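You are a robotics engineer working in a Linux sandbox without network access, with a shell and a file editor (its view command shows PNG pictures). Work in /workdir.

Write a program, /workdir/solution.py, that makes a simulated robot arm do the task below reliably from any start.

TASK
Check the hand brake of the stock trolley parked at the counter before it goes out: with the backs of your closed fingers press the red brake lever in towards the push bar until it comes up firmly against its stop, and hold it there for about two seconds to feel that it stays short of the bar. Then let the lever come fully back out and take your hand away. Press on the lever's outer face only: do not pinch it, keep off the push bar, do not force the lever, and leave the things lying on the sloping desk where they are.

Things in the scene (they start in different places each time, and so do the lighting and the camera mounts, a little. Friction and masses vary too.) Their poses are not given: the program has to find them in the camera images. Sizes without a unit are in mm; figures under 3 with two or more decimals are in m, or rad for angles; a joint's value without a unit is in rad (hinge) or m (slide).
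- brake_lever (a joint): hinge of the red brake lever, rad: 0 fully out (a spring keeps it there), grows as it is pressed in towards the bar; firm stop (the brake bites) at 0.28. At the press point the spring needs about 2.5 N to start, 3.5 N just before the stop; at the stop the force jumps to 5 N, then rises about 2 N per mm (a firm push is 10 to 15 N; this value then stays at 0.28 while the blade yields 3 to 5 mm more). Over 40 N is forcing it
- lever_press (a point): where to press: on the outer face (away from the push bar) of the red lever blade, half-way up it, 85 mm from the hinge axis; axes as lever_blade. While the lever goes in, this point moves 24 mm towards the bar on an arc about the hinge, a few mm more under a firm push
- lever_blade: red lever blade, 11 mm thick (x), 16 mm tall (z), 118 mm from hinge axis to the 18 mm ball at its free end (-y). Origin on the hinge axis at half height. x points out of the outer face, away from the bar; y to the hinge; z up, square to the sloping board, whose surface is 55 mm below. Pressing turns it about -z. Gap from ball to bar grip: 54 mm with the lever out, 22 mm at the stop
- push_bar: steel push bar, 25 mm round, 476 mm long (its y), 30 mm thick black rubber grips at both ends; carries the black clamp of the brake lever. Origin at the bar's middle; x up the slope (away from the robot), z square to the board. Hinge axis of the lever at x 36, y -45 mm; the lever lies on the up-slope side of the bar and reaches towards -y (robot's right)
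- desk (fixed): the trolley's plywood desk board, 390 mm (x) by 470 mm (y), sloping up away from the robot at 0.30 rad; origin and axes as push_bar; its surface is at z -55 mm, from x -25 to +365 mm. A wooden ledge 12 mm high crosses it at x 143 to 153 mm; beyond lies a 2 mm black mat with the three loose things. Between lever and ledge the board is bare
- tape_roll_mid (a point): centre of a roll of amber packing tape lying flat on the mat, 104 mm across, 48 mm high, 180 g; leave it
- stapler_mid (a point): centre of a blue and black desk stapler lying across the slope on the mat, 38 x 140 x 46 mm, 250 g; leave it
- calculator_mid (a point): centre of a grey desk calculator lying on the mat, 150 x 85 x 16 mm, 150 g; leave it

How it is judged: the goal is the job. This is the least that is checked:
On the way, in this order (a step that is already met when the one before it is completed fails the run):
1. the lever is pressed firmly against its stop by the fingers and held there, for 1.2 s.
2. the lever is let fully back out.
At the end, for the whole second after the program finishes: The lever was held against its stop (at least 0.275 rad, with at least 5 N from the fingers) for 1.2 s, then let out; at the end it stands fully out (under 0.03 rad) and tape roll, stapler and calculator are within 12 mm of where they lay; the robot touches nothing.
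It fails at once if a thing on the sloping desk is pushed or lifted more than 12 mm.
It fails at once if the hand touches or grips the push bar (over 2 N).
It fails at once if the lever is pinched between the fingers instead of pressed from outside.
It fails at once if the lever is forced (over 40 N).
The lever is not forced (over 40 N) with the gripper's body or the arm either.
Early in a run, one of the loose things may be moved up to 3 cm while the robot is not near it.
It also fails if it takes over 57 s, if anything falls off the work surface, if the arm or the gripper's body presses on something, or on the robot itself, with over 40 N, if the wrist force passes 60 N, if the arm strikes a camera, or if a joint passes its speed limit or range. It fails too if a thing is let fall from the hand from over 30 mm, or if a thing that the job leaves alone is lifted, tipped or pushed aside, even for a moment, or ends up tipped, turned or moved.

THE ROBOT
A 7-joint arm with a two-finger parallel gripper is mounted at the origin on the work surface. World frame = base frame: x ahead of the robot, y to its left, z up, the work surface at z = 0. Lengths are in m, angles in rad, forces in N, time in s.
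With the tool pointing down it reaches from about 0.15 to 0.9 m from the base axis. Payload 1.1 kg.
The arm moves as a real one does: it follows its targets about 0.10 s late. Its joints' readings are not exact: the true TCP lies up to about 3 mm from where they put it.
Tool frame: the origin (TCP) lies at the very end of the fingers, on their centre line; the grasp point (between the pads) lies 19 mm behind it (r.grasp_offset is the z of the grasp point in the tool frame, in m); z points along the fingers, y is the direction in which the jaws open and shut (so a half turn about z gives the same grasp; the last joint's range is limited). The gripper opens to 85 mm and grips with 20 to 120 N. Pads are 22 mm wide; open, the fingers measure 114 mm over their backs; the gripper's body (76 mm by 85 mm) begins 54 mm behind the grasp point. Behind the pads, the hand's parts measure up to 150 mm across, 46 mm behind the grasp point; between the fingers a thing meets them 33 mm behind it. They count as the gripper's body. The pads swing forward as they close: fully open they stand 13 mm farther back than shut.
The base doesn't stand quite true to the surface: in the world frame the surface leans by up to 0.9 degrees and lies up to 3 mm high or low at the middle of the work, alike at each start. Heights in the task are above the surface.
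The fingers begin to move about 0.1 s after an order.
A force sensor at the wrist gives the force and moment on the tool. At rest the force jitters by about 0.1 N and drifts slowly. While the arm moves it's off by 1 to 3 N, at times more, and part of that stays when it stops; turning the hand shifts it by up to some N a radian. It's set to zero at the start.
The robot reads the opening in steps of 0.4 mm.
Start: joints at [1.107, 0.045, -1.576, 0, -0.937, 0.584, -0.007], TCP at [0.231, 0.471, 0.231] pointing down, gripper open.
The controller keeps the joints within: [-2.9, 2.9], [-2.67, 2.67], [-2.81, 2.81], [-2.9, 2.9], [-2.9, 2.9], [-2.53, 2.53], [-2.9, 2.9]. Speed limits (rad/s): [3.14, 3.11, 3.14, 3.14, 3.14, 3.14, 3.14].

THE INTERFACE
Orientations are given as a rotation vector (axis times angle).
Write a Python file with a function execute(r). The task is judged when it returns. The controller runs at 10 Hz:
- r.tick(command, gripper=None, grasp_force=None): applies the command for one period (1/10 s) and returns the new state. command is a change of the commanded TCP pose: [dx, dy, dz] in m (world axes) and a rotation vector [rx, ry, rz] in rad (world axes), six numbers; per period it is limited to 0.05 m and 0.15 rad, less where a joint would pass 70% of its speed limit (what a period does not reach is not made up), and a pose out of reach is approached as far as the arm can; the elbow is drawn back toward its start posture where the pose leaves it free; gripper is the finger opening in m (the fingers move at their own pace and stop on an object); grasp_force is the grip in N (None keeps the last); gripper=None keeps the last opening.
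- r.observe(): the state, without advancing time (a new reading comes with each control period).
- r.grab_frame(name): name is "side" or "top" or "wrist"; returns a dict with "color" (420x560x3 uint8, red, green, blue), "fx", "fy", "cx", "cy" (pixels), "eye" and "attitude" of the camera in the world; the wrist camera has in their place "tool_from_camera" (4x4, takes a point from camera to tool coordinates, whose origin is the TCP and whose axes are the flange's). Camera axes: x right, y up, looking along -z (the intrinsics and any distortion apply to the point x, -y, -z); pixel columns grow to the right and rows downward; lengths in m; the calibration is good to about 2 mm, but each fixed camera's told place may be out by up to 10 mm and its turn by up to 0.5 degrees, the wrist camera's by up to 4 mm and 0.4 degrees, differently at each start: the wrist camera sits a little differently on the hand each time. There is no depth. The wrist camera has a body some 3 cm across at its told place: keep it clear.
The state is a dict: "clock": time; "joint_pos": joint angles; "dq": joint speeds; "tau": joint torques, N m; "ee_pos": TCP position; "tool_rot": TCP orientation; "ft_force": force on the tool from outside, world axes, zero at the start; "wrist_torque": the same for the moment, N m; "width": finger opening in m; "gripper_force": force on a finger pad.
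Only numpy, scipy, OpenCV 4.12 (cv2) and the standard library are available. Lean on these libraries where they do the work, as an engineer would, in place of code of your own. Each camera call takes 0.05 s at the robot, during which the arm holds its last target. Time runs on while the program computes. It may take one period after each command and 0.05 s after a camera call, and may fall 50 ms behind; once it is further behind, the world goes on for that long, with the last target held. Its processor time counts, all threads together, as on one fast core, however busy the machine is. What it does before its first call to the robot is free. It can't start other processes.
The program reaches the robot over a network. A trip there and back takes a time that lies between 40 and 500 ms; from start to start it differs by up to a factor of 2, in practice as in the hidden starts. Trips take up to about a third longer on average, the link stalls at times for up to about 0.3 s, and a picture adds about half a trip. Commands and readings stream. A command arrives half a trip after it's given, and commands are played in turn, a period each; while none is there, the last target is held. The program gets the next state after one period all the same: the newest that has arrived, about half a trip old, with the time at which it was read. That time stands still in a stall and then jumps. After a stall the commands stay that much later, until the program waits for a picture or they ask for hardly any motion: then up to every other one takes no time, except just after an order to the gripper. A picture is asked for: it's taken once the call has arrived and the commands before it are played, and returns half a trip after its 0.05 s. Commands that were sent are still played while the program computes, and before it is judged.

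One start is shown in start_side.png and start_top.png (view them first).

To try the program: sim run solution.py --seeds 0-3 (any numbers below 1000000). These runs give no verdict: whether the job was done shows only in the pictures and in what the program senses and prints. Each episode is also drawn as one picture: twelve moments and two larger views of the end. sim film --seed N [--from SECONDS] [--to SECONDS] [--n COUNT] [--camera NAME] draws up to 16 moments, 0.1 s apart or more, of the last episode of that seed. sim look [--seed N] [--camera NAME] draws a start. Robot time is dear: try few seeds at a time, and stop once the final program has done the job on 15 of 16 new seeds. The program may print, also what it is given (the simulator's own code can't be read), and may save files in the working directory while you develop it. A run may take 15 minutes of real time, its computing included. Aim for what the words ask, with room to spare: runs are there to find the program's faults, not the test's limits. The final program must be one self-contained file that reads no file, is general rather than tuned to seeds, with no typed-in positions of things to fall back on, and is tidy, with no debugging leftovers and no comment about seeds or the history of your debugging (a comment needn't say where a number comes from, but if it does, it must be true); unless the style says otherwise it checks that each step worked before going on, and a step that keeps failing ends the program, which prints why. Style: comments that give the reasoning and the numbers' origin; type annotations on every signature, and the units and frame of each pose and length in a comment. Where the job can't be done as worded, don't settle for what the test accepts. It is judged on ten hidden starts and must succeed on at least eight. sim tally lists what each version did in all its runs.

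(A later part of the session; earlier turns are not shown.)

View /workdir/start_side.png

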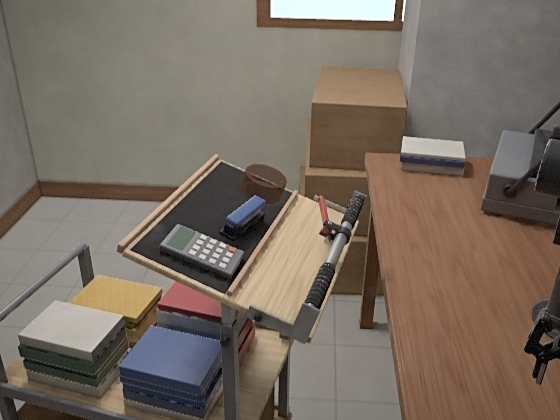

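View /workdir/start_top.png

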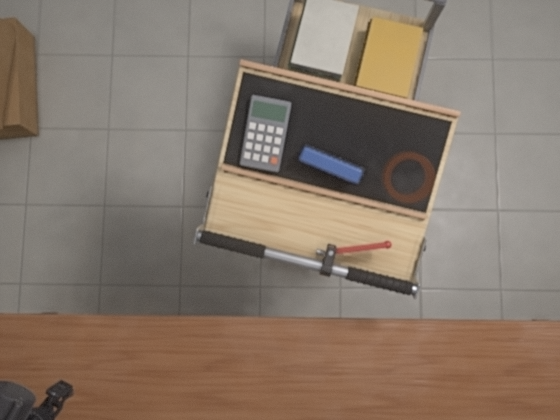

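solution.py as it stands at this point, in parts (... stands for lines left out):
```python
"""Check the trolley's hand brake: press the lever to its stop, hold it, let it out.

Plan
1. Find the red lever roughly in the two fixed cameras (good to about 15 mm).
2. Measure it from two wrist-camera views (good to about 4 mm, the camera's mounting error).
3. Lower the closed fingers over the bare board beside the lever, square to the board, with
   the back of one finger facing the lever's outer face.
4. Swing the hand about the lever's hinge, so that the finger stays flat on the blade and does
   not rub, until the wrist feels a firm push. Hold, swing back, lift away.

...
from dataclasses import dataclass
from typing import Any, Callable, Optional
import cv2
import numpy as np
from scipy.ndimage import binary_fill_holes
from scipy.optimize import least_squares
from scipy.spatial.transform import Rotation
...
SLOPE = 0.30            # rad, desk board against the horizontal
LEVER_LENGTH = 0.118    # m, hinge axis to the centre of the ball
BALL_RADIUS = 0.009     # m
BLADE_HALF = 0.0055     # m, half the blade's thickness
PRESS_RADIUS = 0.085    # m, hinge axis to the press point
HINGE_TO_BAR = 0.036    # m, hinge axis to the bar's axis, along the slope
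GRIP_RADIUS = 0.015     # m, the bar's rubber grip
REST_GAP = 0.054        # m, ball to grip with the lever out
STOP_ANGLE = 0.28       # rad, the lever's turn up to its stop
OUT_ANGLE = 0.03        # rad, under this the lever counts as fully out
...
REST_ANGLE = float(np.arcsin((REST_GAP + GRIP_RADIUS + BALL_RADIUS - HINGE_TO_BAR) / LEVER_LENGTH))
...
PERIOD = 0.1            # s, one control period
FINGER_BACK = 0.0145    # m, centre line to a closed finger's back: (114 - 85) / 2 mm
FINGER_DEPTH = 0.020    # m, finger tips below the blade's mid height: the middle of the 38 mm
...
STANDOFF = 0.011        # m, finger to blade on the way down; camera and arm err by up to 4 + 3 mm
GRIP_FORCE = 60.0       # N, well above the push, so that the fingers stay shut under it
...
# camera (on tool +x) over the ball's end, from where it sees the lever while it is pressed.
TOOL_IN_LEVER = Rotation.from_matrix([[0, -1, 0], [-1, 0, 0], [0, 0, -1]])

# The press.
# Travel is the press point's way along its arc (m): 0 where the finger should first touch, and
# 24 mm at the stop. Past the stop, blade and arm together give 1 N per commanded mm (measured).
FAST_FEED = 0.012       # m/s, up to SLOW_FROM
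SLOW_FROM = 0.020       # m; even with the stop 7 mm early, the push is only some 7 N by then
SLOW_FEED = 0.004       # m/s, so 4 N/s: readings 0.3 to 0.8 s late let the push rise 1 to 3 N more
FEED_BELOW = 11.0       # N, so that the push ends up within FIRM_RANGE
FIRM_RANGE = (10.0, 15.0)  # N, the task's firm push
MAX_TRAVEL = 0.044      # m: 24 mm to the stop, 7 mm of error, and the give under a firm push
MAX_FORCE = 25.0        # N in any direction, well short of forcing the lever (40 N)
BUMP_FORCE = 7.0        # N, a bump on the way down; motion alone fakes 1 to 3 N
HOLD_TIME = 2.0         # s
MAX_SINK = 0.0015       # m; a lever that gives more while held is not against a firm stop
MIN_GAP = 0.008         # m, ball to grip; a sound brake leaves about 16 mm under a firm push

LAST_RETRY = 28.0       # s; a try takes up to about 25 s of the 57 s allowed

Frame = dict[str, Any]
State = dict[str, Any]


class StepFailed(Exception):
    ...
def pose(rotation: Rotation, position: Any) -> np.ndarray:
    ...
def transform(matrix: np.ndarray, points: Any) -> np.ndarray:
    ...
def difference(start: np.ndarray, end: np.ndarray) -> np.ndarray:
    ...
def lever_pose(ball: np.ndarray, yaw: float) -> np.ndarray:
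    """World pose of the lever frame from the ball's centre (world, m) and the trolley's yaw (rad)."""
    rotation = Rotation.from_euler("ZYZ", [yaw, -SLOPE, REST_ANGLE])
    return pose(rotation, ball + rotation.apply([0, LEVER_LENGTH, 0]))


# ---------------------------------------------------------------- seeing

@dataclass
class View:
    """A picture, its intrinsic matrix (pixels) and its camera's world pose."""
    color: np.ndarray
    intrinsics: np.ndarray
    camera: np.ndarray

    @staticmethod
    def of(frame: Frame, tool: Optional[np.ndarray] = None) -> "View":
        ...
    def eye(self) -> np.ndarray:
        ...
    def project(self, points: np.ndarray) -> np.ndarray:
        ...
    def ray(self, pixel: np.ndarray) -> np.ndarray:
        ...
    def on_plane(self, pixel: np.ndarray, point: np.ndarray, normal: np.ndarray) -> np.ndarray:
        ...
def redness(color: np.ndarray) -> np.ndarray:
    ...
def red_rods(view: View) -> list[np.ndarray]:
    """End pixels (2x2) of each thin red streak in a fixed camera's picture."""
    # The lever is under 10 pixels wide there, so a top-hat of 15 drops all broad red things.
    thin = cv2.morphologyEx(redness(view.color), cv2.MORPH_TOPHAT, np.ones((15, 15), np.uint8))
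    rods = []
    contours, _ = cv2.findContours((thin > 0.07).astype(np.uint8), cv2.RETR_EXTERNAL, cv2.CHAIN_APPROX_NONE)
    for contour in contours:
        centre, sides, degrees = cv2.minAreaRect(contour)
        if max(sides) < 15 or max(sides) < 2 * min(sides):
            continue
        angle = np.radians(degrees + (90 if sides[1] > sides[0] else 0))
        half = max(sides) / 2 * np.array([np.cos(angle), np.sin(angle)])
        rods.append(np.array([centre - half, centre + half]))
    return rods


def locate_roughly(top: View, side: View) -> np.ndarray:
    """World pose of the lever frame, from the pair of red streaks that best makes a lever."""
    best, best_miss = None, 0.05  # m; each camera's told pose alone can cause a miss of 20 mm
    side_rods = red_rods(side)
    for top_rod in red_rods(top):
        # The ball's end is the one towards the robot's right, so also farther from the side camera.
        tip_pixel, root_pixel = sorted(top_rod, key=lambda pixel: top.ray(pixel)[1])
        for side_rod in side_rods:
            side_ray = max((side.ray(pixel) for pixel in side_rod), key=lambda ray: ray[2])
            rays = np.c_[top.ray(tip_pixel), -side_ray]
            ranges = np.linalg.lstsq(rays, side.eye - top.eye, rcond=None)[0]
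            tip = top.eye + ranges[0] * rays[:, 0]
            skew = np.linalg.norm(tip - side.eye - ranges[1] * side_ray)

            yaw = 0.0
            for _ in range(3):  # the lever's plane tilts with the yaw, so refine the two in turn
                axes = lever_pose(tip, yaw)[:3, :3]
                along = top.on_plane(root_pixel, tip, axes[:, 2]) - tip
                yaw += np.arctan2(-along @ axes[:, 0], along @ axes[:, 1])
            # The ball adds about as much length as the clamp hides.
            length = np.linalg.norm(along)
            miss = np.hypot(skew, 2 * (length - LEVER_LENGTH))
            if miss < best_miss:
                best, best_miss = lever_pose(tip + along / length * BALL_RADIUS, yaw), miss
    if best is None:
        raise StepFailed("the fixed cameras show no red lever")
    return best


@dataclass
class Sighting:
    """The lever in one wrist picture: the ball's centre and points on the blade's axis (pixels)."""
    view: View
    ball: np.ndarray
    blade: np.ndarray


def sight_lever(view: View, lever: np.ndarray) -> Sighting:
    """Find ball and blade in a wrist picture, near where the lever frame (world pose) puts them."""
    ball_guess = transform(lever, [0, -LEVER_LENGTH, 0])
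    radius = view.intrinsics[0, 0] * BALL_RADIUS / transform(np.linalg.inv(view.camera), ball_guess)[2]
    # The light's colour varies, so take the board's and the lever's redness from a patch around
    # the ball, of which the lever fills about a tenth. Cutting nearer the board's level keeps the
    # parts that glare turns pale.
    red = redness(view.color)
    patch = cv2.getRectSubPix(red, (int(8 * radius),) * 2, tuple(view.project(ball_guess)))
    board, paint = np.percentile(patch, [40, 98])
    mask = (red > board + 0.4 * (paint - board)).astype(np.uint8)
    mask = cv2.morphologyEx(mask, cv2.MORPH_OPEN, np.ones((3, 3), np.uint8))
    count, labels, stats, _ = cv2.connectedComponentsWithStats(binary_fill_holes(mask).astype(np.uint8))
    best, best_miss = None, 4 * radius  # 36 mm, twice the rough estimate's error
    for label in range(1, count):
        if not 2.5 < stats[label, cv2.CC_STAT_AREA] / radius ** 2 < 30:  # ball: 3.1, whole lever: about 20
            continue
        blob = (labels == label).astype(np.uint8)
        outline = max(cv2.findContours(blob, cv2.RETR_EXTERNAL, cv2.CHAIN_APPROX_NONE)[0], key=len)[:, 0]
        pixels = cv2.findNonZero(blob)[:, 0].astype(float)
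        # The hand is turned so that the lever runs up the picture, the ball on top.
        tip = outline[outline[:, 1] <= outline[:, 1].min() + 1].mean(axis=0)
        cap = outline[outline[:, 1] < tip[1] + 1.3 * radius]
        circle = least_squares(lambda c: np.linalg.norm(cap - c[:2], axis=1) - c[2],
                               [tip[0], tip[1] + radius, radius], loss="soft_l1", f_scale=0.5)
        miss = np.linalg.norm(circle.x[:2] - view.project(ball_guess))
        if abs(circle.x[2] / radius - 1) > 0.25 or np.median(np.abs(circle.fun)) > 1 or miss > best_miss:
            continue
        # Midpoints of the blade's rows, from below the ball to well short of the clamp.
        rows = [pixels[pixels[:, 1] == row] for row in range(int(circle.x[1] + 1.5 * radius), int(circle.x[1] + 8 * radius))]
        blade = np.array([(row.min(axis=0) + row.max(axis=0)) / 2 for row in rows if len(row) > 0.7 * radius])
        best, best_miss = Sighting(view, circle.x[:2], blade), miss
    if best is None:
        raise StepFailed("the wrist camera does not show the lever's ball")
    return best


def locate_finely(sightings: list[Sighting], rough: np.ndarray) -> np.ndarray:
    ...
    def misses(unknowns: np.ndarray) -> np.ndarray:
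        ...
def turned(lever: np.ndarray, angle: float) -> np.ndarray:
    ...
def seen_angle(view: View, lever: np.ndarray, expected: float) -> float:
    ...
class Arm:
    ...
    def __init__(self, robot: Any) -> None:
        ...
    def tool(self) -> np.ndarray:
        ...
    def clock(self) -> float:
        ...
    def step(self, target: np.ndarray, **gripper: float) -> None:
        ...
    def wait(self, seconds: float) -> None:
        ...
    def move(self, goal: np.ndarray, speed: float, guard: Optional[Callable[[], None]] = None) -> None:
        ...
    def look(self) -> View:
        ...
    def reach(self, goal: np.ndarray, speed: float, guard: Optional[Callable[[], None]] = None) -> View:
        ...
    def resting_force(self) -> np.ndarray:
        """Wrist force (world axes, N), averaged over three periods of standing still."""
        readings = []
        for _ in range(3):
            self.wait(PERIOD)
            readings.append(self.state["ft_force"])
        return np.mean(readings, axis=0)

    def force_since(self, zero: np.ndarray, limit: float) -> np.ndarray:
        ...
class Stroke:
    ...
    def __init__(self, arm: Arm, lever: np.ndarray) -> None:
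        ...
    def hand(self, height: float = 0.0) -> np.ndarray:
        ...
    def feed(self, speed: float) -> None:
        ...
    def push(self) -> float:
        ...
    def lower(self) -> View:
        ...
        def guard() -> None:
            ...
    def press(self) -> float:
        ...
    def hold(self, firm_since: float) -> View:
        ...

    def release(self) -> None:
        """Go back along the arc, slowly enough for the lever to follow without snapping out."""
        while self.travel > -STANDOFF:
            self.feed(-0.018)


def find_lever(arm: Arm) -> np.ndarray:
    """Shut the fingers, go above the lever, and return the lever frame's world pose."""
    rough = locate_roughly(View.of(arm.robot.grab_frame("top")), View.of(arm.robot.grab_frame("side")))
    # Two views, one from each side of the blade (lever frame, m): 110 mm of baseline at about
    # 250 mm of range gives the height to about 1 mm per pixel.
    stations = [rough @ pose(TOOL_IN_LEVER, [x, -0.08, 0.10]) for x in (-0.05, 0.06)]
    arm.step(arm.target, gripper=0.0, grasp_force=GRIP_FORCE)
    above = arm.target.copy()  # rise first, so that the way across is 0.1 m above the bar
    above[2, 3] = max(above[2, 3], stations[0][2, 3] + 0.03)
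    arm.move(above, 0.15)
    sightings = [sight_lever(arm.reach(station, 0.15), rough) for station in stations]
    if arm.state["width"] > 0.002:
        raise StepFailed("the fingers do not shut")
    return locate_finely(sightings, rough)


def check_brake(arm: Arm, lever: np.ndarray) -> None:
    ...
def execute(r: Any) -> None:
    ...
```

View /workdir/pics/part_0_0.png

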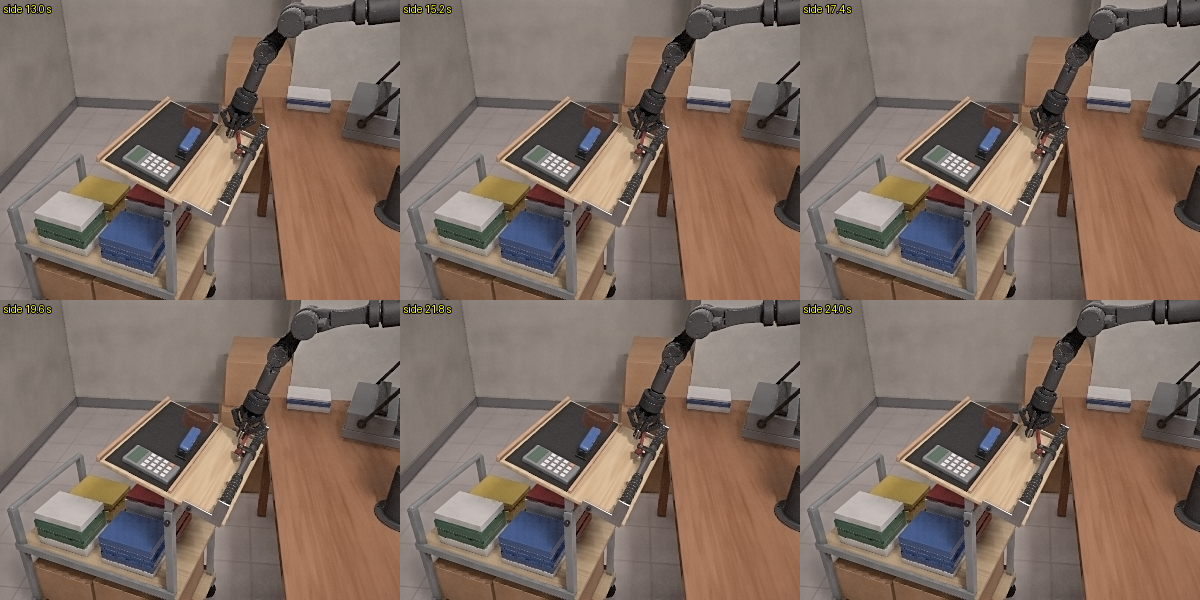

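```bash
cd /workdir; python3 - <<'E'
s=open('solution.py').read()
def rep(a,b):
    global s
    assert a in s,a
    s=s.replace(a,b)
rep('''def find_lever(arm: Arm) -> np.ndarray:
    """Shut the fingers, go above the lever, and return the lever frame's world pose."""
    rough = locate_roughly(View.of(arm.robot.grab_frame("top")), View.of(arm.robot.grab_frame("side")))
''','''def measure_lever(arm: Arm, rough: np.ndarray) -> np.ndarray:
    """Shut the fingers, go above the lever frame's rough world pose, and return its exact one."""
''')
rep("about 1 mm per pixel","about 1.5 mm per pixel")
rep("(good to about 15 mm)","(good to about 20 mm)")
rep("# 36 mm, twice the rough","# 36 mm, nearly twice the rough")
rep("only some 7 N","only some 6 N")
rep("LAST_RETRY = 28.0       # s; a try takes up to about 25 s of the 57 s allowed","LAST_RETRY = 26.0       # s; leaves 31 of the 57 s allowed for a try, which takes about 27 s")
rep('''    for _ in range(3):
        try:
            check_brake(arm, find_lever(arm))
''','''    rough = None  # kept between tries: once over the lever, the arm hides it from the top camera
    for _ in range(3):
        try:
            if rough is None:
                rough = locate_roughly(View.of(r.grab_frame("top")), View.of(r.grab_frame("side")))
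            check_brake(arm, measure_lever(arm, rough))
''')
rep("and return its exact one","and return a better one")
open('solution.py','w').write(s)
E
rm pics/look_*; for s in $(seq 20 43); do for c in top side; do p=$(sim look --seed $s --camera $c | awk '{print $2}'); cp $p L_${s}_$c.png; done; done
cat > t5.py <<'E'
from solution import *
T=[]
for s in range(20,44):
    for c in('top','side'):
        im=cv2.imread(f'L_{s}_{c}.png'); rods=red_rods(View(im[...,::-1].copy(),None,None))
        for r in rods:
            for p in r: cv2.circle(im,tuple(np.int32(p)),3,(0,255,0))
        T.append(im[150:350,200:450]); print(s,c,[int(np.linalg.norm(r[0]-r[1])) for r in rods],end=' | ')
    print()
cv2.imwrite('m.png',np.vstack([np.hstack(T[i:i+8]) for i in range(0,48,8)]))
E
python3 t5.py
```

View /workdir/m.png

```text
20 top [54] | 20 side [24, 53, 57, 15, 48] | 
21 top [56] | 21 side [16, 36, 28, 60, 66, 29] | 
22 top [59] | 22 side [43, 45] | 
23 top [56] | 23 side [38, 16, 57, 56, 30] | 
24 top [57, 41, 40] | 24 side [17, 87, 53, 46] | 
25 top [55] | 25 side [54, 40] | 
26 top [54] | 26 side [16, 43, 46, 46] | 
27 top [56] | 27 side [57, 24, 82, 44] | 
28 top [57] | 28 side [21, 25, 54, 30] | 
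29 top [59, 15] | 29 side [16, 22, 27, 30, 46] | 
30 top [57] | 30 side [44, 87, 48] | 
31 top [52] | 31 side [28, 85, 50, 44] | 
32 top [58, 26, 33, 45] | 32 side [38, 44, 36, 46] | 
33 top [58] | 33 side [24, 30] | 
34 top [56] | 34 side [21, 26, 51] | 
35 top [53] | 35 side [88, 53] | 
36 top [58] | 36 side [26, 18, 83, 17, 55, 45] | 
37 top [57, 28, 26] | 37 side [47, 50] | 
38 top [56, 18, 19] | 38 side [26, 17, 64, 41, 47] | 
39 top [56] | 39 side [73, 31] | 
40 top [55] | 40 side [18, 31, 31, 66, 63, 30] | 
41 top [56, 19, 41] | 41 side [33, 49] | 
42 top [55] | 42 side [86, 43, 47] | 
43 top [57] | 43 side [57, 43, 49] |
```

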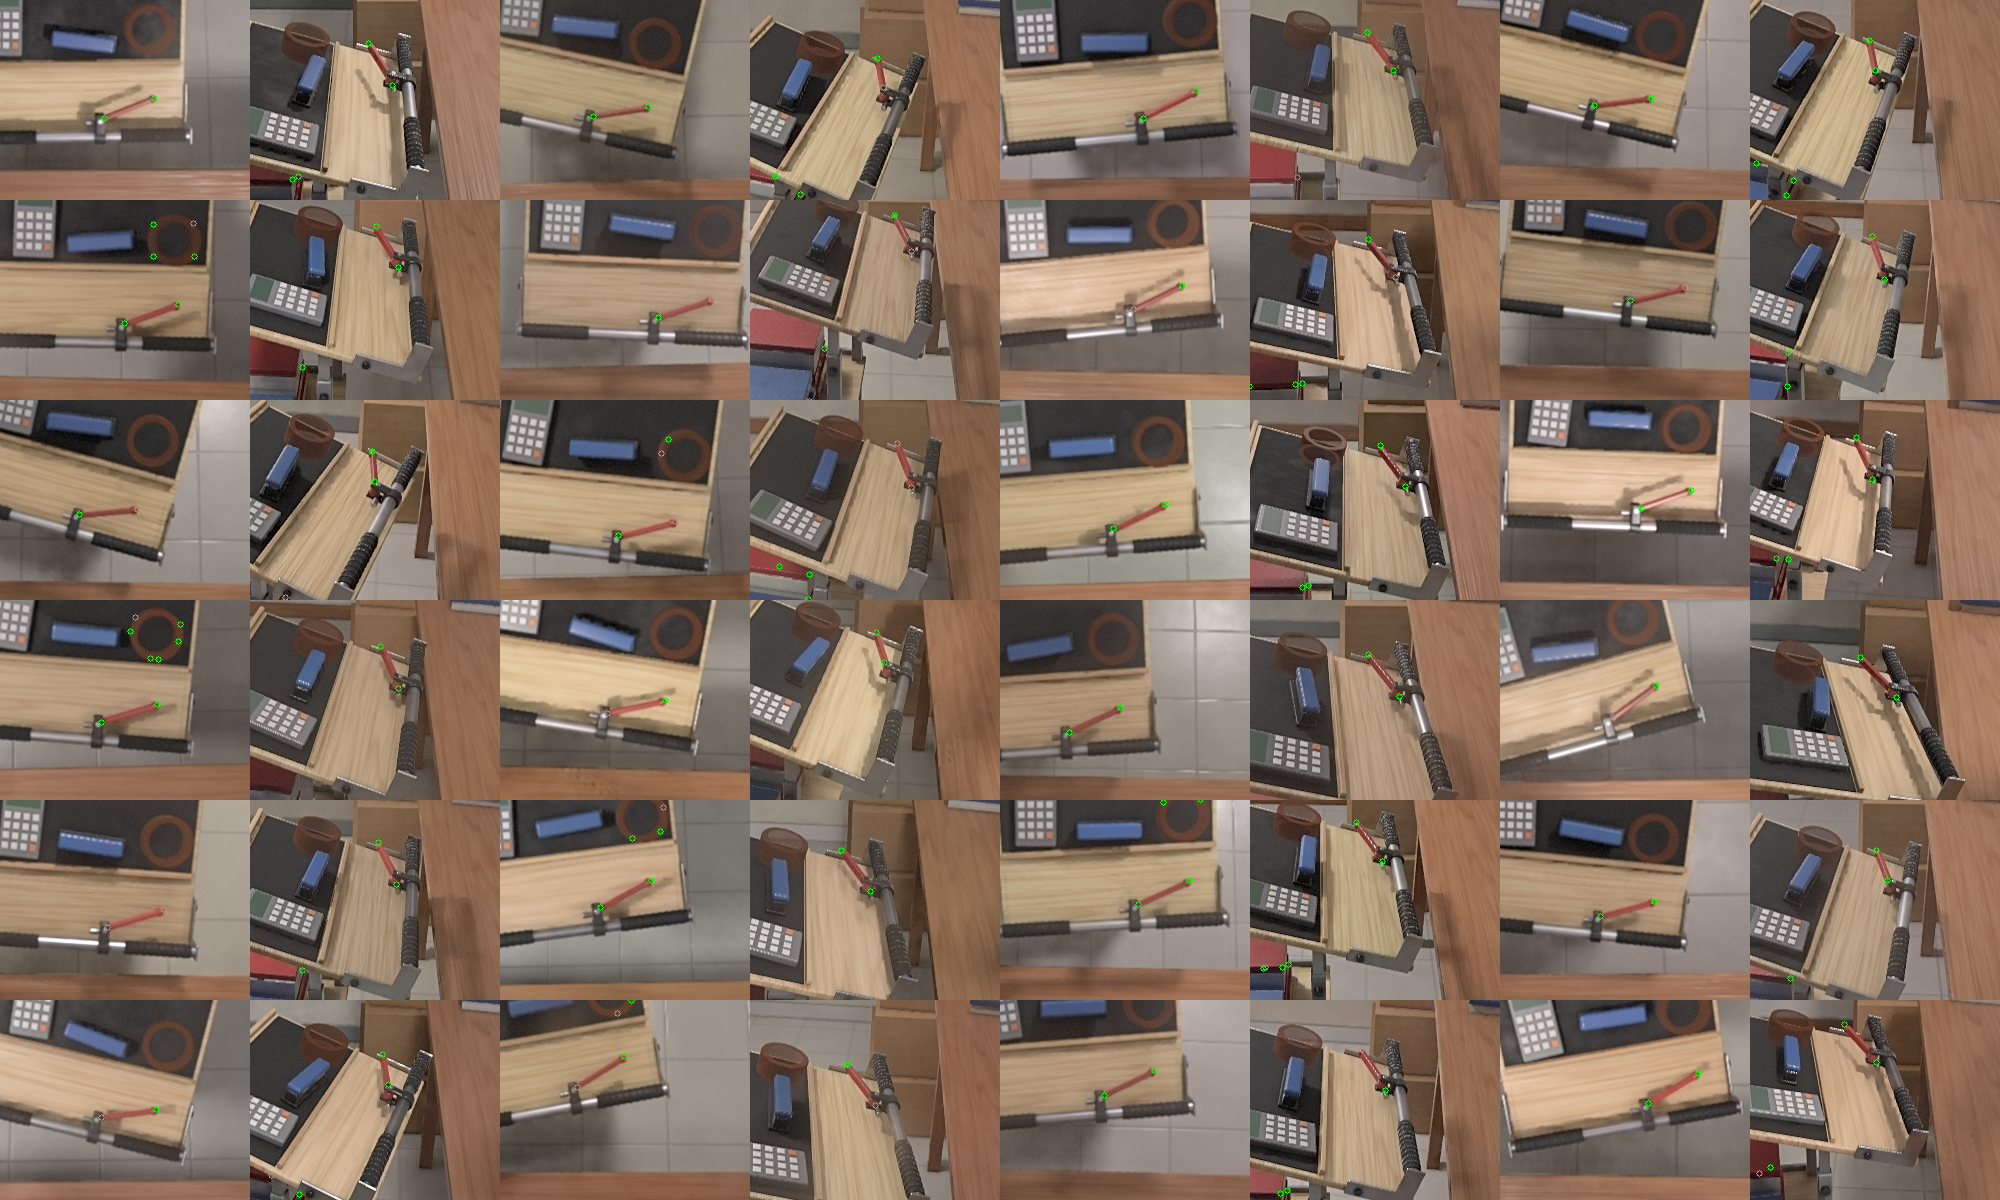

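```bash
cd /workdir; python3 - <<'E'
s=open('solution.py').read()
def rep(a,b):
    global s
    assert a in s,a
    s=s.replace(a,b)
rep('''of each thin red streak in a fixed camera's picture."""''','''of each thin red streak in a fixed camera's picture, the reddest first."""''')
rep('''        rods.append(np.array([centre - half, centre + half]))
    return rods
''','''        inside = cv2.drawContours(np.zeros(thin.shape, np.uint8), [contour], 0, 1, cv2.FILLED)
        rods.append((cv2.mean(thin, inside)[0], np.array([centre - half, centre + half])))
    return [ends for _, ends in sorted(rods, key=lambda rod: -rod[0])]
''')
a=s.index("def locate_roughly"); b=s.index("@dataclass\nclass Sighting")
s=s[:a]+'''def locate_roughly(top: View, side: View) -> np.ndarray:
    """World pose of the lever frame. From above, the lever is the reddest streak. The side camera
    also sees red goods on the trolley, so there it is the streak that best makes a lever with it."""
    top_rods = red_rods(top)
    if not top_rods:
        raise StepFailed("the top camera shows no red lever")
    # The ball's end is the one towards the robot's right, so also the farther from the side camera.
    tip_pixel, root_pixel = sorted(top_rods[0], key=lambda pixel: top.ray(pixel)[1])
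    best, best_miss = None, 0.05  # m; each camera's told pose alone can cause a miss of 20 mm
    for side_rod in red_rods(side):
        side_ray = max((side.ray(pixel) for pixel in side_rod), key=lambda ray: ray[2])
        rays = np.c_[top.ray(tip_pixel), -side_ray]
        ranges = np.linalg.lstsq(rays, side.eye - top.eye, rcond=None)[0]
        tip = top.eye + ranges[0] * rays[:, 0]
        skew = np.linalg.norm(tip - side.eye - ranges[1] * side_ray)

        yaw = 0.0
        for _ in range(3):  # the lever's plane tilts with the yaw, so refine the two in turn
            axes = lever_pose(tip, yaw)[:3, :3]
            along = top.on_plane(root_pixel, tip, axes[:, 2]) - tip
            yaw += np.arctan2(-along @ axes[:, 0], along @ axes[:, 1])
        # The ball adds about as much length as the clamp hides.
        length = np.linalg.norm(along)
        miss = np.hypot(skew, 2 * (length - LEVER_LENGTH))
        if miss < best_miss:
            best, best_miss = lever_pose(tip + along / length * BALL_RADIUS, yaw), miss
    if best is None:
        raise StepFailed("the top and side cameras do not agree on a red lever")
    return best


'''+s[b:]
open('solution.py','w').write(s)
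t=s.replace("return [ends for _, ends in sorted(rods, key=lambda rod: -rod[0])]","return [(round(a,3),int(np.linalg.norm(e[0]-e[1]))) for a, e in sorted(rods, key=lambda rod: -rod[0])]")
exec(t)
for k in range(20,44): print(k,red_rods(View(cv2.imread(f'L_{k}_top.png')[...,::-1].copy(),None,None)))
E
sim run solution.py --seeds 100-107
```

```text
20 [(0.113, 54)]
21 [(0.134, 56)]
22 [(0.159, 59)]
23 [(0.153, 56)]
24 [(0.158, 57), (0.077, 41), (0.075, 40)]
25 [(0.131, 55)]
26 [(0.111, 54)]
27 [(0.147, 56)]
28 [(0.143, 57)]
29 [(0.154, 59), (0.072, 15)]
30 [(0.157, 57)]
31 [(0.102, 52)]
32 [(0.158, 58), (0.076, 45), (0.075, 33), (0.074, 26)]
33 [(0.151, 58)]
34 [(0.128, 56)]
35 [(0.097, 53)]
36 [(0.153, 58)]
37 [(0.149, 57), (0.073, 26), (0.073, 28)]
38 [(0.136, 56), (0.073, 18), (0.072, 19)]
39 [(0.154, 56)]
40 [(0.136, 55)]
41 [(0.139, 56), (0.075, 41), (0.073, 19)]
42 [(0.124, 55)]
43 [(0.164, 57)]
seed 100: ran (27.62 s)
  peaks (forces smoothed over 0.04 s; joint_speed as a share of its limit): {'wrist_N': 12.61, 'joint_speed': 0.18}
  printed:
    Held at the stop with 12.5 N for 2.0 s.
    The ball turned 0.328 rad, to 16 mm from the grip, and back to 0.000 rad.
    The brake is sound; the lever is out and the hand is clear.
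seed 101: ran (28.34 s)
  peaks (forces smoothed over 0.04 s; joint_speed as a share of its limit): {'wrist_N': 12.62, 'joint_speed': 0.19}
  printed:
    Held at the stop with 12.0 N for 2.1 s.
    The ball turned 0.339 rad, to 15 mm from the grip, and back to 0.000 rad.
    The brake is sound; the lever is out and the hand is clear.
seed 102: ran (27.94 s)
  peaks (forces smoothed over 0.04 s; joint_speed as a share of its limit): {'wrist_N': 12.19, 'joint_speed': 0.19}
  printed:
    Held at the stop with 12.3 N for 2.1 s.
    The ball turned 0.348 rad, to 14 mm from the grip, and back to 0.002 rad.
    The brake is sound; the lever is out and the hand is clear.
seed 103: ran (26.97 s)
  peaks (forces smoothed over 0.04 s; joint_speed as a share of its limit): {'wrist_N': 12.88, 'joint_speed': 0.21}
  printed:
    Held at the stop with 11.9 N for 2.1 s.
    The ball turned 0.333 rad, to 16 mm from the grip, and back to 0.000 rad.
    The brake is sound; the lever is out and the hand is clear.
seed 104: ran (27.72 s)
  peaks (forces smoothed over 0.04 s; joint_speed as a share of its limit): {'wrist_N': 12.63, 'joint_speed': 0.17}
  printed:
    Held at the stop with 12.5 N for 2.1 s.
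    The ball turned 0.333 rad, to 16 mm from the grip, and back to 0.000 rad.
    The brake is sound; the lever is out and the hand is clear.
seed 105: ran (27.2 s)
  peaks (forces smoothed over 0.04 s; joint_speed as a share of its limit): {'wrist_N': 15.53, 'joint_speed': 0.16}
  printed:
    Held at the stop with 12.2 N for 2.1 s.
    The ball turned 0.358 rad, to 13 mm from the grip, and back to -0.000 rad.
    The brake is sound; the lever is out and the hand is clear.
seed 106: ran (29.78 s)
  peaks (forces smoothed over 0.04 s; joint_speed as a share of its limit): {'wrist_N': 13.31, 'joint_speed': 0.2}
  printed:
    Held at the stop with 12.2 N for 2.0 s.
    The ball turned 0.350 rad, to 14 mm from the grip, and back to -0.000 rad.
    The brake is sound; the lever is out and the hand is clear.
seed 107: ran (27.29 s)
  peaks (forces smoothed over 0.04 s; joint_speed as a share of its limit): {'wrist_N': 11.89, 'joint_speed': 0.19}
  printed:
    Held at the stop with 11.6 N for 2.1 s.
    The ball turned 0.344 rad, to 14 mm from the grip, and back to -0.000 rad.
    The brake is sound; the lever is out and the hand is clear.
seed 100 drawn, picture: /workdir/pics/film_16_100.png
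seed 101 drawn, picture: /workdir/pics/film_16_101.png
seed 102 drawn, picture: /workdir/pics/film_16_102.png
seed 103 drawn, picture: /workdir/pics/film_16_103.png
seed 104 drawn, picture: /workdir/pics/film_16_104.png
seed 105 drawn, picture: /workdir/pics/film_16_105.png
seed 106 drawn, picture: /workdir/pics/film_16_106.png
seed 107 drawn, picture: /workdir/pics/film_16_107.png
8 run
```

View /workdir/pics/film_16_105.png

```bash
cd /workdir; sim film --seed 105 --from 11 --to 24 --n 12 --camera wrist; for s in 31 35 108-113; do sim run solution.py --seeds $s | grep -v drawn; done
```

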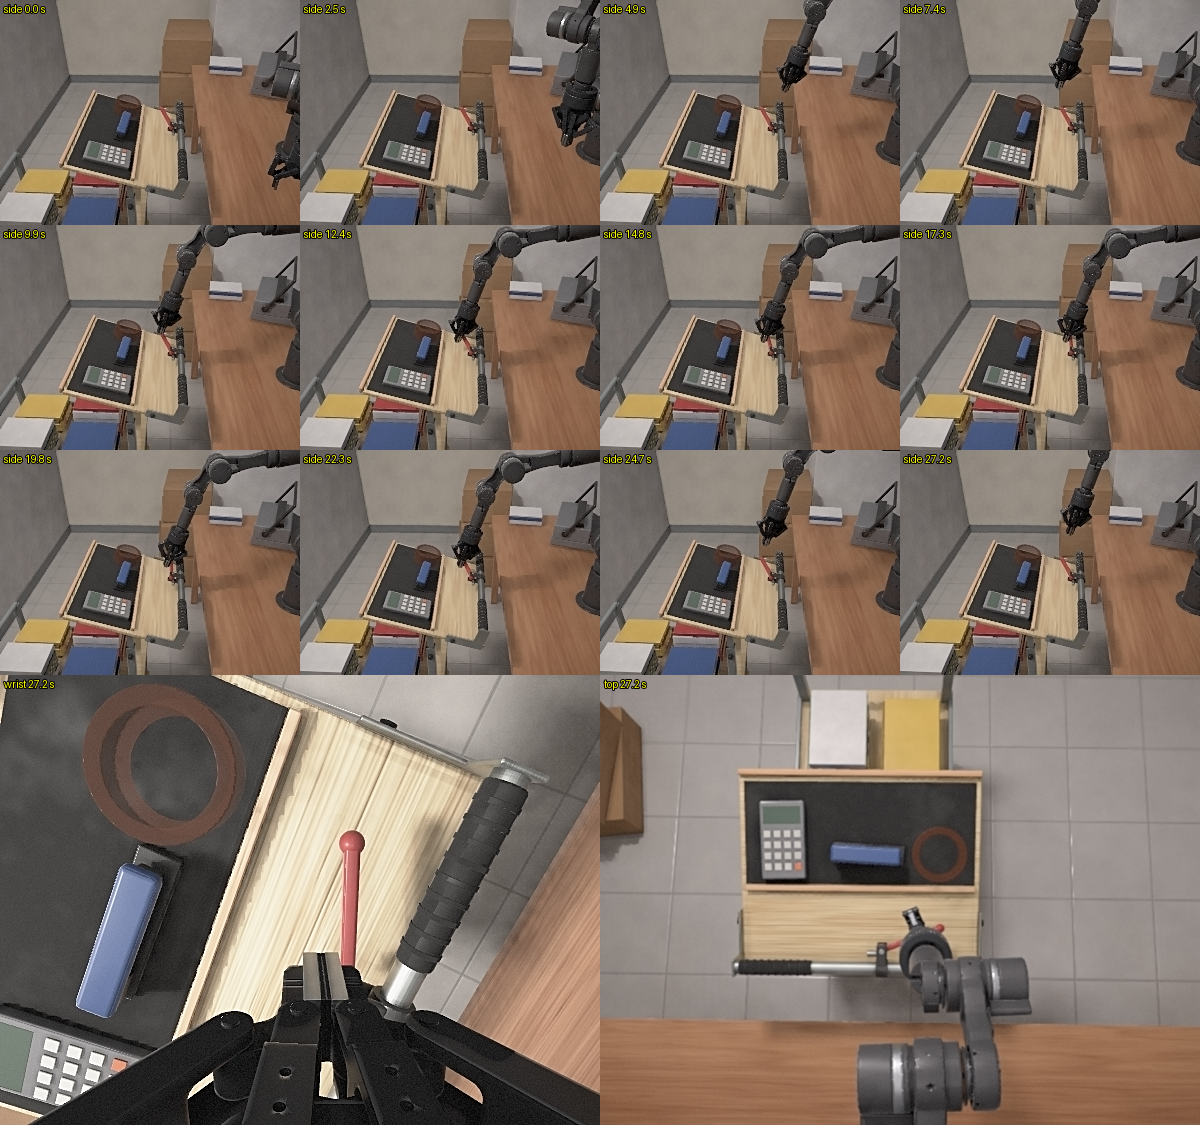

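```text
picture: /workdir/pics/part_1_105.png
seed 31: ran (27.86 s)
  peaks (forces smoothed over 0.04 s; joint_speed as a share of its limit): {'wrist_N': 15.4, 'joint_speed': 0.2}
  printed:
    Held at the stop with 11.9 N for 2.1 s.
    The ball turned 0.361 rad, to 12 mm from the grip, and back to -0.000 rad.
    The brake is sound; the lever is out and the hand is clear.
1 run
seed 35: ran (26.89 s)
  peaks (forces smoothed over 0.04 s; joint_speed as a share of its limit): {'wrist_N': 12.12, 'joint_speed': 0.2}
  printed:
    Held at the stop with 12.6 N for 2.1 s.
    The ball turned 0.333 rad, to 16 mm from the grip, and back to 0.000 rad.
    The brake is sound; the lever is out and the hand is clear.
1 run
seed 108: ran (27.6 s)
  peaks (forces smoothed over 0.04 s; joint_speed as a share of its limit): {'wrist_N': 13.44, 'joint_speed': 0.18}
  printed:
    Held at the stop with 12.9 N for 2.1 s.
    The ball turned 0.333 rad, to 16 mm from the grip, and back to -0.000 rad.
    The brake is sound; the lever is out and the hand is clear.
seed 109: ran (26.45 s)
  peaks (forces smoothed over 0.04 s; joint_speed as a share of its limit): {'wrist_N': 12.31, 'joint_speed': 0.18}
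  printed:
    Held at the stop with 12.1 N for 2.0 s.
    The ball turned 0.347 rad, to 14 mm from the grip, and back to 0.000 rad.
    The brake is sound; the lever is out and the hand is clear.
seed 110: ran (27.89 s)
  peaks (forces smoothed over 0.04 s; joint_speed as a share of its limit): {'wrist_N': 12.32, 'joint_speed': 0.19}
  printed:
    Held at the stop with 12.2 N for 2.0 s.
    The ball turned 0.334 rad, to 16 mm from the grip, and back to -0.000 rad.
    The brake is sound; the lever is out and the hand is clear.
seed 111: ran (28.78 s)
  peaks (forces smoothed over 0.04 s; joint_speed as a share of its limit): {'wrist_N': 12.35, 'joint_speed': 0.22}
  printed:
    Held at the stop with 12.0 N for 2.1 s.
    The ball turned 0.343 rad, to 15 mm from the grip, and back to 0.000 rad.
    The brake is sound; the lever is out and the hand is clear.
seed 112: ran (27.59 s)
  peaks (forces smoothed over 0.04 s; joint_speed as a share of its limit): {'wrist_N': 12.29, 'joint_speed': 0.18}
  printed:
    Held at the stop with 12.1 N for 2.1 s.
    The ball turned 0.342 rad, to 15 mm from the grip, and back to -0.000 rad.
    The brake is sound; the lever is out and the hand is clear.
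seed 113: ran (29.92 s)
  peaks (forces smoothed over 0.04 s; joint_speed as a share of its limit): {'wrist_N': 14.08, 'joint_speed': 0.22}
  printed:
    Held at the stop with 12.4 N for 2.0 s.
    The ball turned 0.373 rad, to 11 mm from the grip, and back to -0.000 rad.
    The brake is sound; the lever is out and the hand is clear.
6 run
```

```bash
cd /workdir; sim film --seed 113 --from 12 --to 26 --n 12 --camera wrist; python3 -c "
import cv2,glob,numpy as np,os
T=[]
for s in list(range(100,114))+[31,35]:
    f=max(glob.glob(f'pics/film_*_{s}.png'),key=os.path.getmtime); im=cv2.imread(f)
    T.append(np.hstack([cv2.resize(im[y:y+225,x:x+300][70:210,30:220],None,fx=1.4,fy=1.4) for x,y in((0,225),(900,450))]))
cv2.imwrite('m.png',np.vstack([np.hstack(T[i:i+4]) for i in range(0,16,4)]))"; ls pics/part*; sim tally
```

View /workdir/pics/part_1_105.png

View /workdir/pics/part_2_113.png

View /workdir/m.png

```text
picture: /workdir/pics/part_2_113.png
pics/part_0_0.png
pics/part_1_105.png
pics/part_2_113.png
version 1, probe.py: 1 runs, on seeds 0; peak wrist force 0 N, highest fall 0 mm, largest shift of a thing to be left alone 0 mm
version 2, probe.py: 3 runs, on seeds 0-2; peak wrist force 1 N, highest fall 0 mm, largest shift of a thing to be left alone 0 mm
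version 3, exp.py: 1 runs, on seeds 3; peak wrist force 11 N, highest fall 0 mm, largest shift of a thing to be left alone 0 mm
version 4, dev.py: 3 runs, on seeds 0-2; peak wrist force 14 N, highest fall 0 mm, largest shift of a thing to be left alone 0 mm
version 5, solution.py as it stands: 16 runs, on seeds 31,35,100-113; peak wrist force 16 N, highest fall 0 mm, largest shift of a thing to be left alone 0 mm
```

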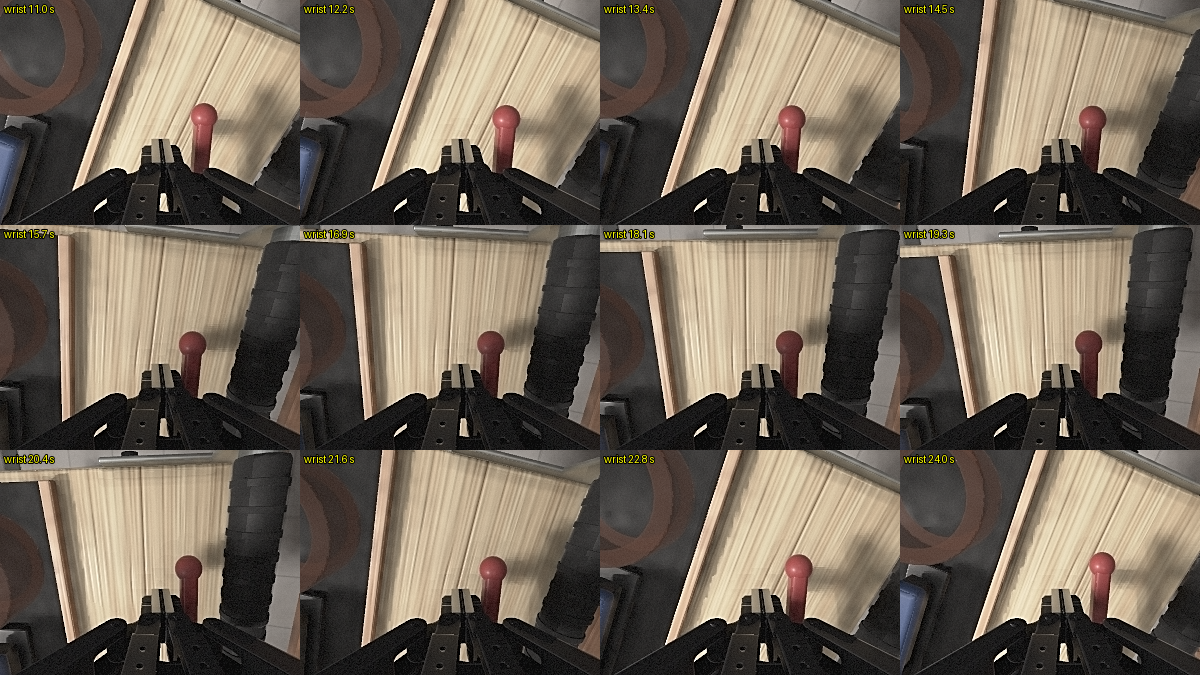

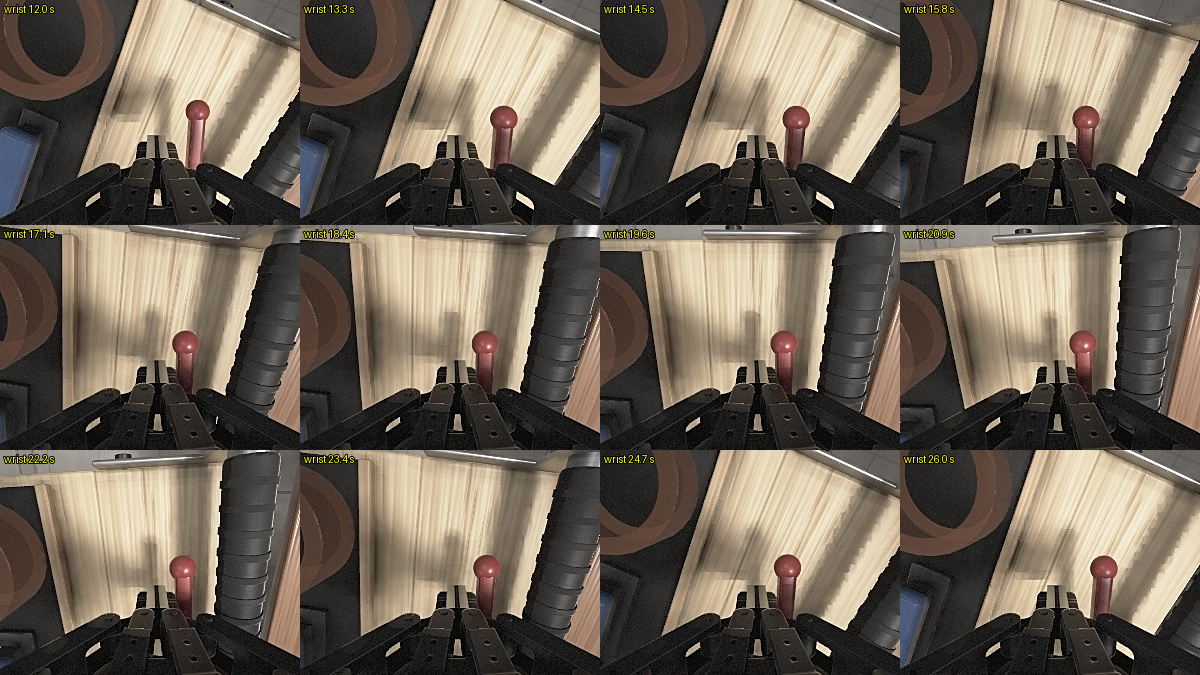

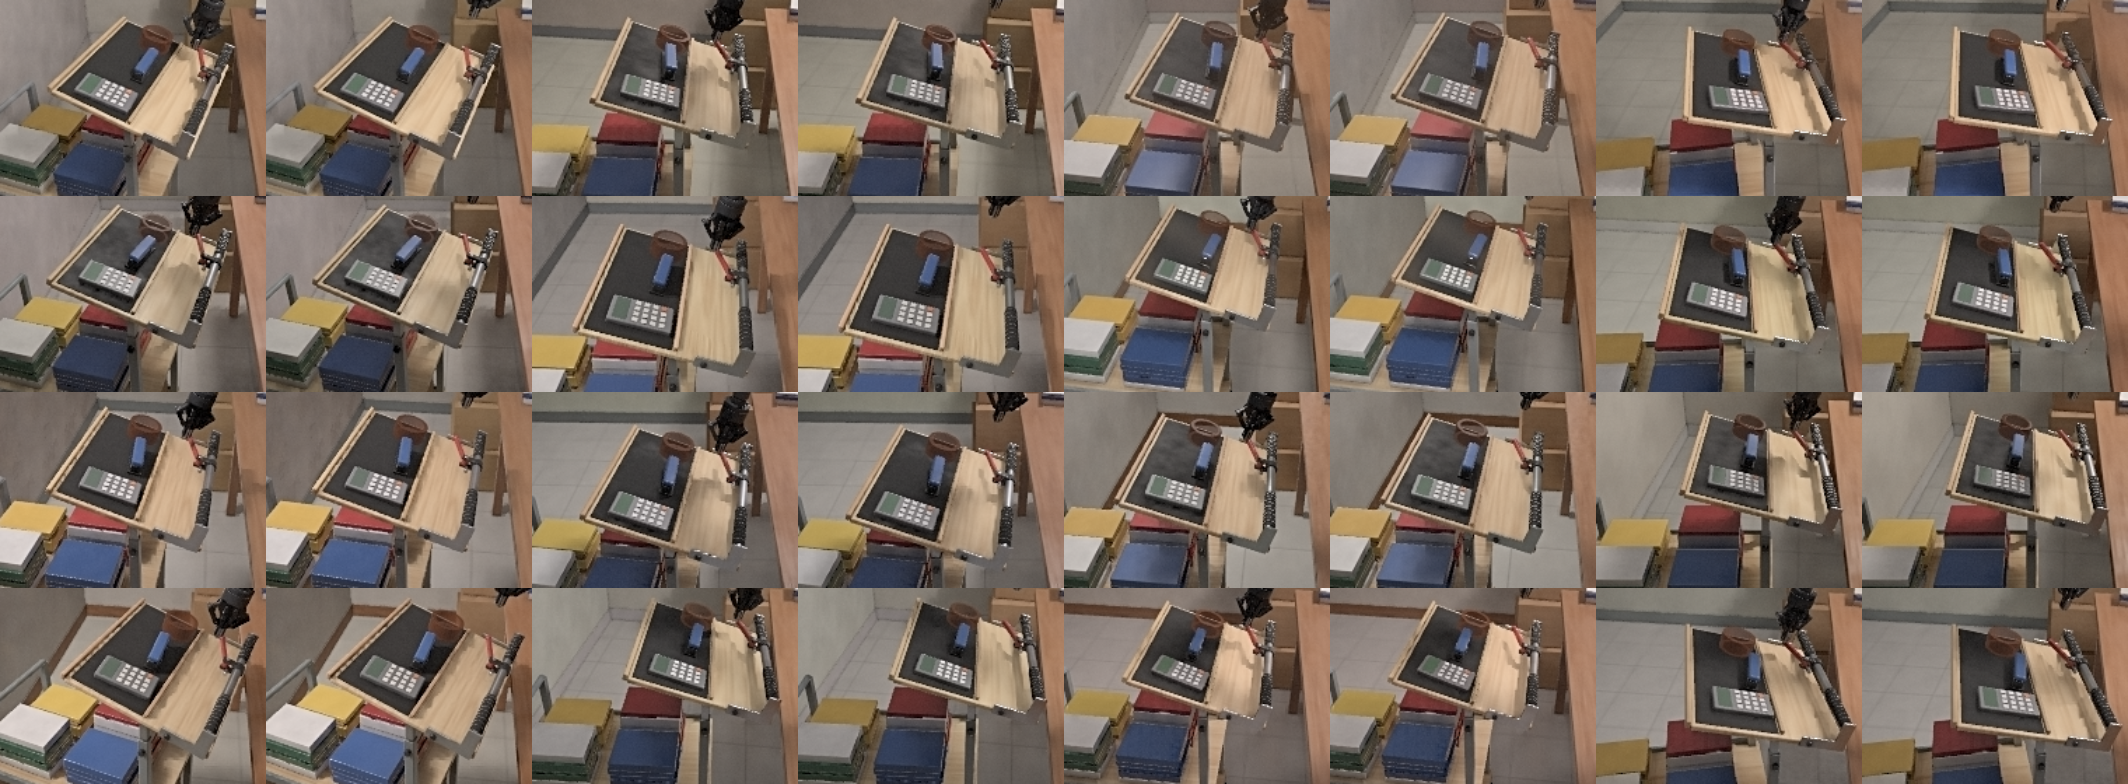

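```bash
cd /workdir; rm -rf *.pkl L_*.png t?.py m*.png z.png probe.py exp.py dev.py mkdev.py __pycache__; ls; grep -n -i "dbg\|seed\|pickle\|open(" solution.py; sed -n 1,75p solution.py; sim tally | tail -1
```

```text
pics
solution.py
start_side.png
start_top.png
"""Check the trolley's hand brake: press the lever to its stop, hold it, let it out.

Plan
1. Find the red lever roughly in the two fixed cameras (good to about 20 mm).
2. Measure it from two wrist-camera views (good to about 4 mm, the camera's mounting error).
3. Lower the closed fingers over the bare board beside the lever, square to the board, with
   the back of one finger facing the lever's outer face.
4. Swing the hand about the lever's hinge, so that the finger stays flat on the blade and does
   not rub, until the wrist feels a firm push. Hold, swing back, lift away.

Units are m, rad, N and s. Poses are 4x4 matrices. Frames:
  world  the robot's base frame.
  lever  the task's lever_blade frame with the lever fully out: origin on the hinge axis at half
         height, x out of the outer face, y from the ball to the hinge, z square to the board.
  tool   origin at the finger tips, z along the fingers, y across the jaws.
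  camera x right, y down, looking along +z (OpenCV's axes).
"""
from dataclasses import dataclass
from typing import Any, Callable, Optional

import cv2
import numpy as np
from scipy.ndimage import binary_fill_holes
from scipy.optimize import least_squares
from scipy.spatial.transform import Rotation

# The trolley, from the task's description.
SLOPE = 0.30            # rad, desk board against the horizontal
LEVER_LENGTH = 0.118    # m, hinge axis to the centre of the ball
BALL_RADIUS = 0.009     # m
BLADE_HALF = 0.0055     # m, half the blade's thickness
PRESS_RADIUS = 0.085    # m, hinge axis to the press point
HINGE_TO_BAR = 0.036    # m, hinge axis to the bar's axis, along the slope
GRIP_RADIUS = 0.015     # m, the bar's rubber grip
REST_GAP = 0.054        # m, ball to grip with the lever out
STOP_ANGLE = 0.28       # rad, the lever's turn up to its stop
OUT_ANGLE = 0.03        # rad, under this the lever counts as fully out
# rad, between lever and bar with the lever out (0.364); it follows from the gap.
REST_ANGLE = float(np.arcsin((REST_GAP + GRIP_RADIUS + BALL_RADIUS - HINGE_TO_BAR) / LEVER_LENGTH))

# The hand.
PERIOD = 0.1            # s, one control period
FINGER_BACK = 0.0145    # m, centre line to a closed finger's back: (114 - 85) / 2 mm
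FINGER_DEPTH = 0.020    # m, finger tips below the blade's mid height: the middle of the 38 mm
#                         finger meets the blade, and the tips stay 35 mm above the board
STANDOFF = 0.011        # m, finger to blade on the way down; camera and arm err by up to 4 + 3 mm
GRIP_FORCE = 60.0       # N, well above the push, so that the fingers stay shut under it
# Tool axes in the lever frame: fingers down at the board, jaws across the blade, and the wrist
# camera (on tool +x) over the ball's end, from where it sees the lever while it is pressed.
TOOL_IN_LEVER = Rotation.from_matrix([[0, -1, 0], [-1, 0, 0], [0, 0, -1]])

# The press.
# Travel is the press point's way along its arc (m): 0 where the finger should first touch, and
# 24 mm at the stop. Past the stop, blade and arm together give 1 N per commanded mm (measured).
FAST_FEED = 0.012       # m/s, up to SLOW_FROM
SLOW_FROM = 0.020       # m; even with the stop 7 mm early, the push is only some 6 N by then
SLOW_FEED = 0.004       # m/s, so 4 N/s: readings 0.3 to 0.8 s late let the push rise 1 to 3 N more
FEED_BELOW = 11.0       # N, so that the push ends up within FIRM_RANGE
FIRM_RANGE = (10.0, 15.0)  # N, the task's firm push
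MAX_TRAVEL = 0.044      # m: 24 mm to the stop, 7 mm of error, and the give under a firm push
MAX_FORCE = 25.0        # N in any direction, well short of forcing the lever (40 N)
BUMP_FORCE = 7.0        # N, a bump on the way down; motion alone fakes 1 to 3 N
HOLD_TIME = 2.0         # s
MAX_SINK = 0.0015       # m; a lever that gives more while held is not against a firm stop
MIN_GAP = 0.008         # m, ball to grip; a sound brake leaves about 16 mm under a firm push

LAST_RETRY = 26.0       # s; leaves 31 of the 57 s allowed for a try, which takes about 27 s

Frame = dict[str, Any]
State = dict[str, Any]


class StepFailed(Exception):
    """A step did not have the result that the next one needs."""

version 5, solution.py as it stands: 16 runs, on seeds 31,35,100-113; peak wrist force 16 N, highest fall 0 mm, largest shift of a thing to be left alone 0 mm
```

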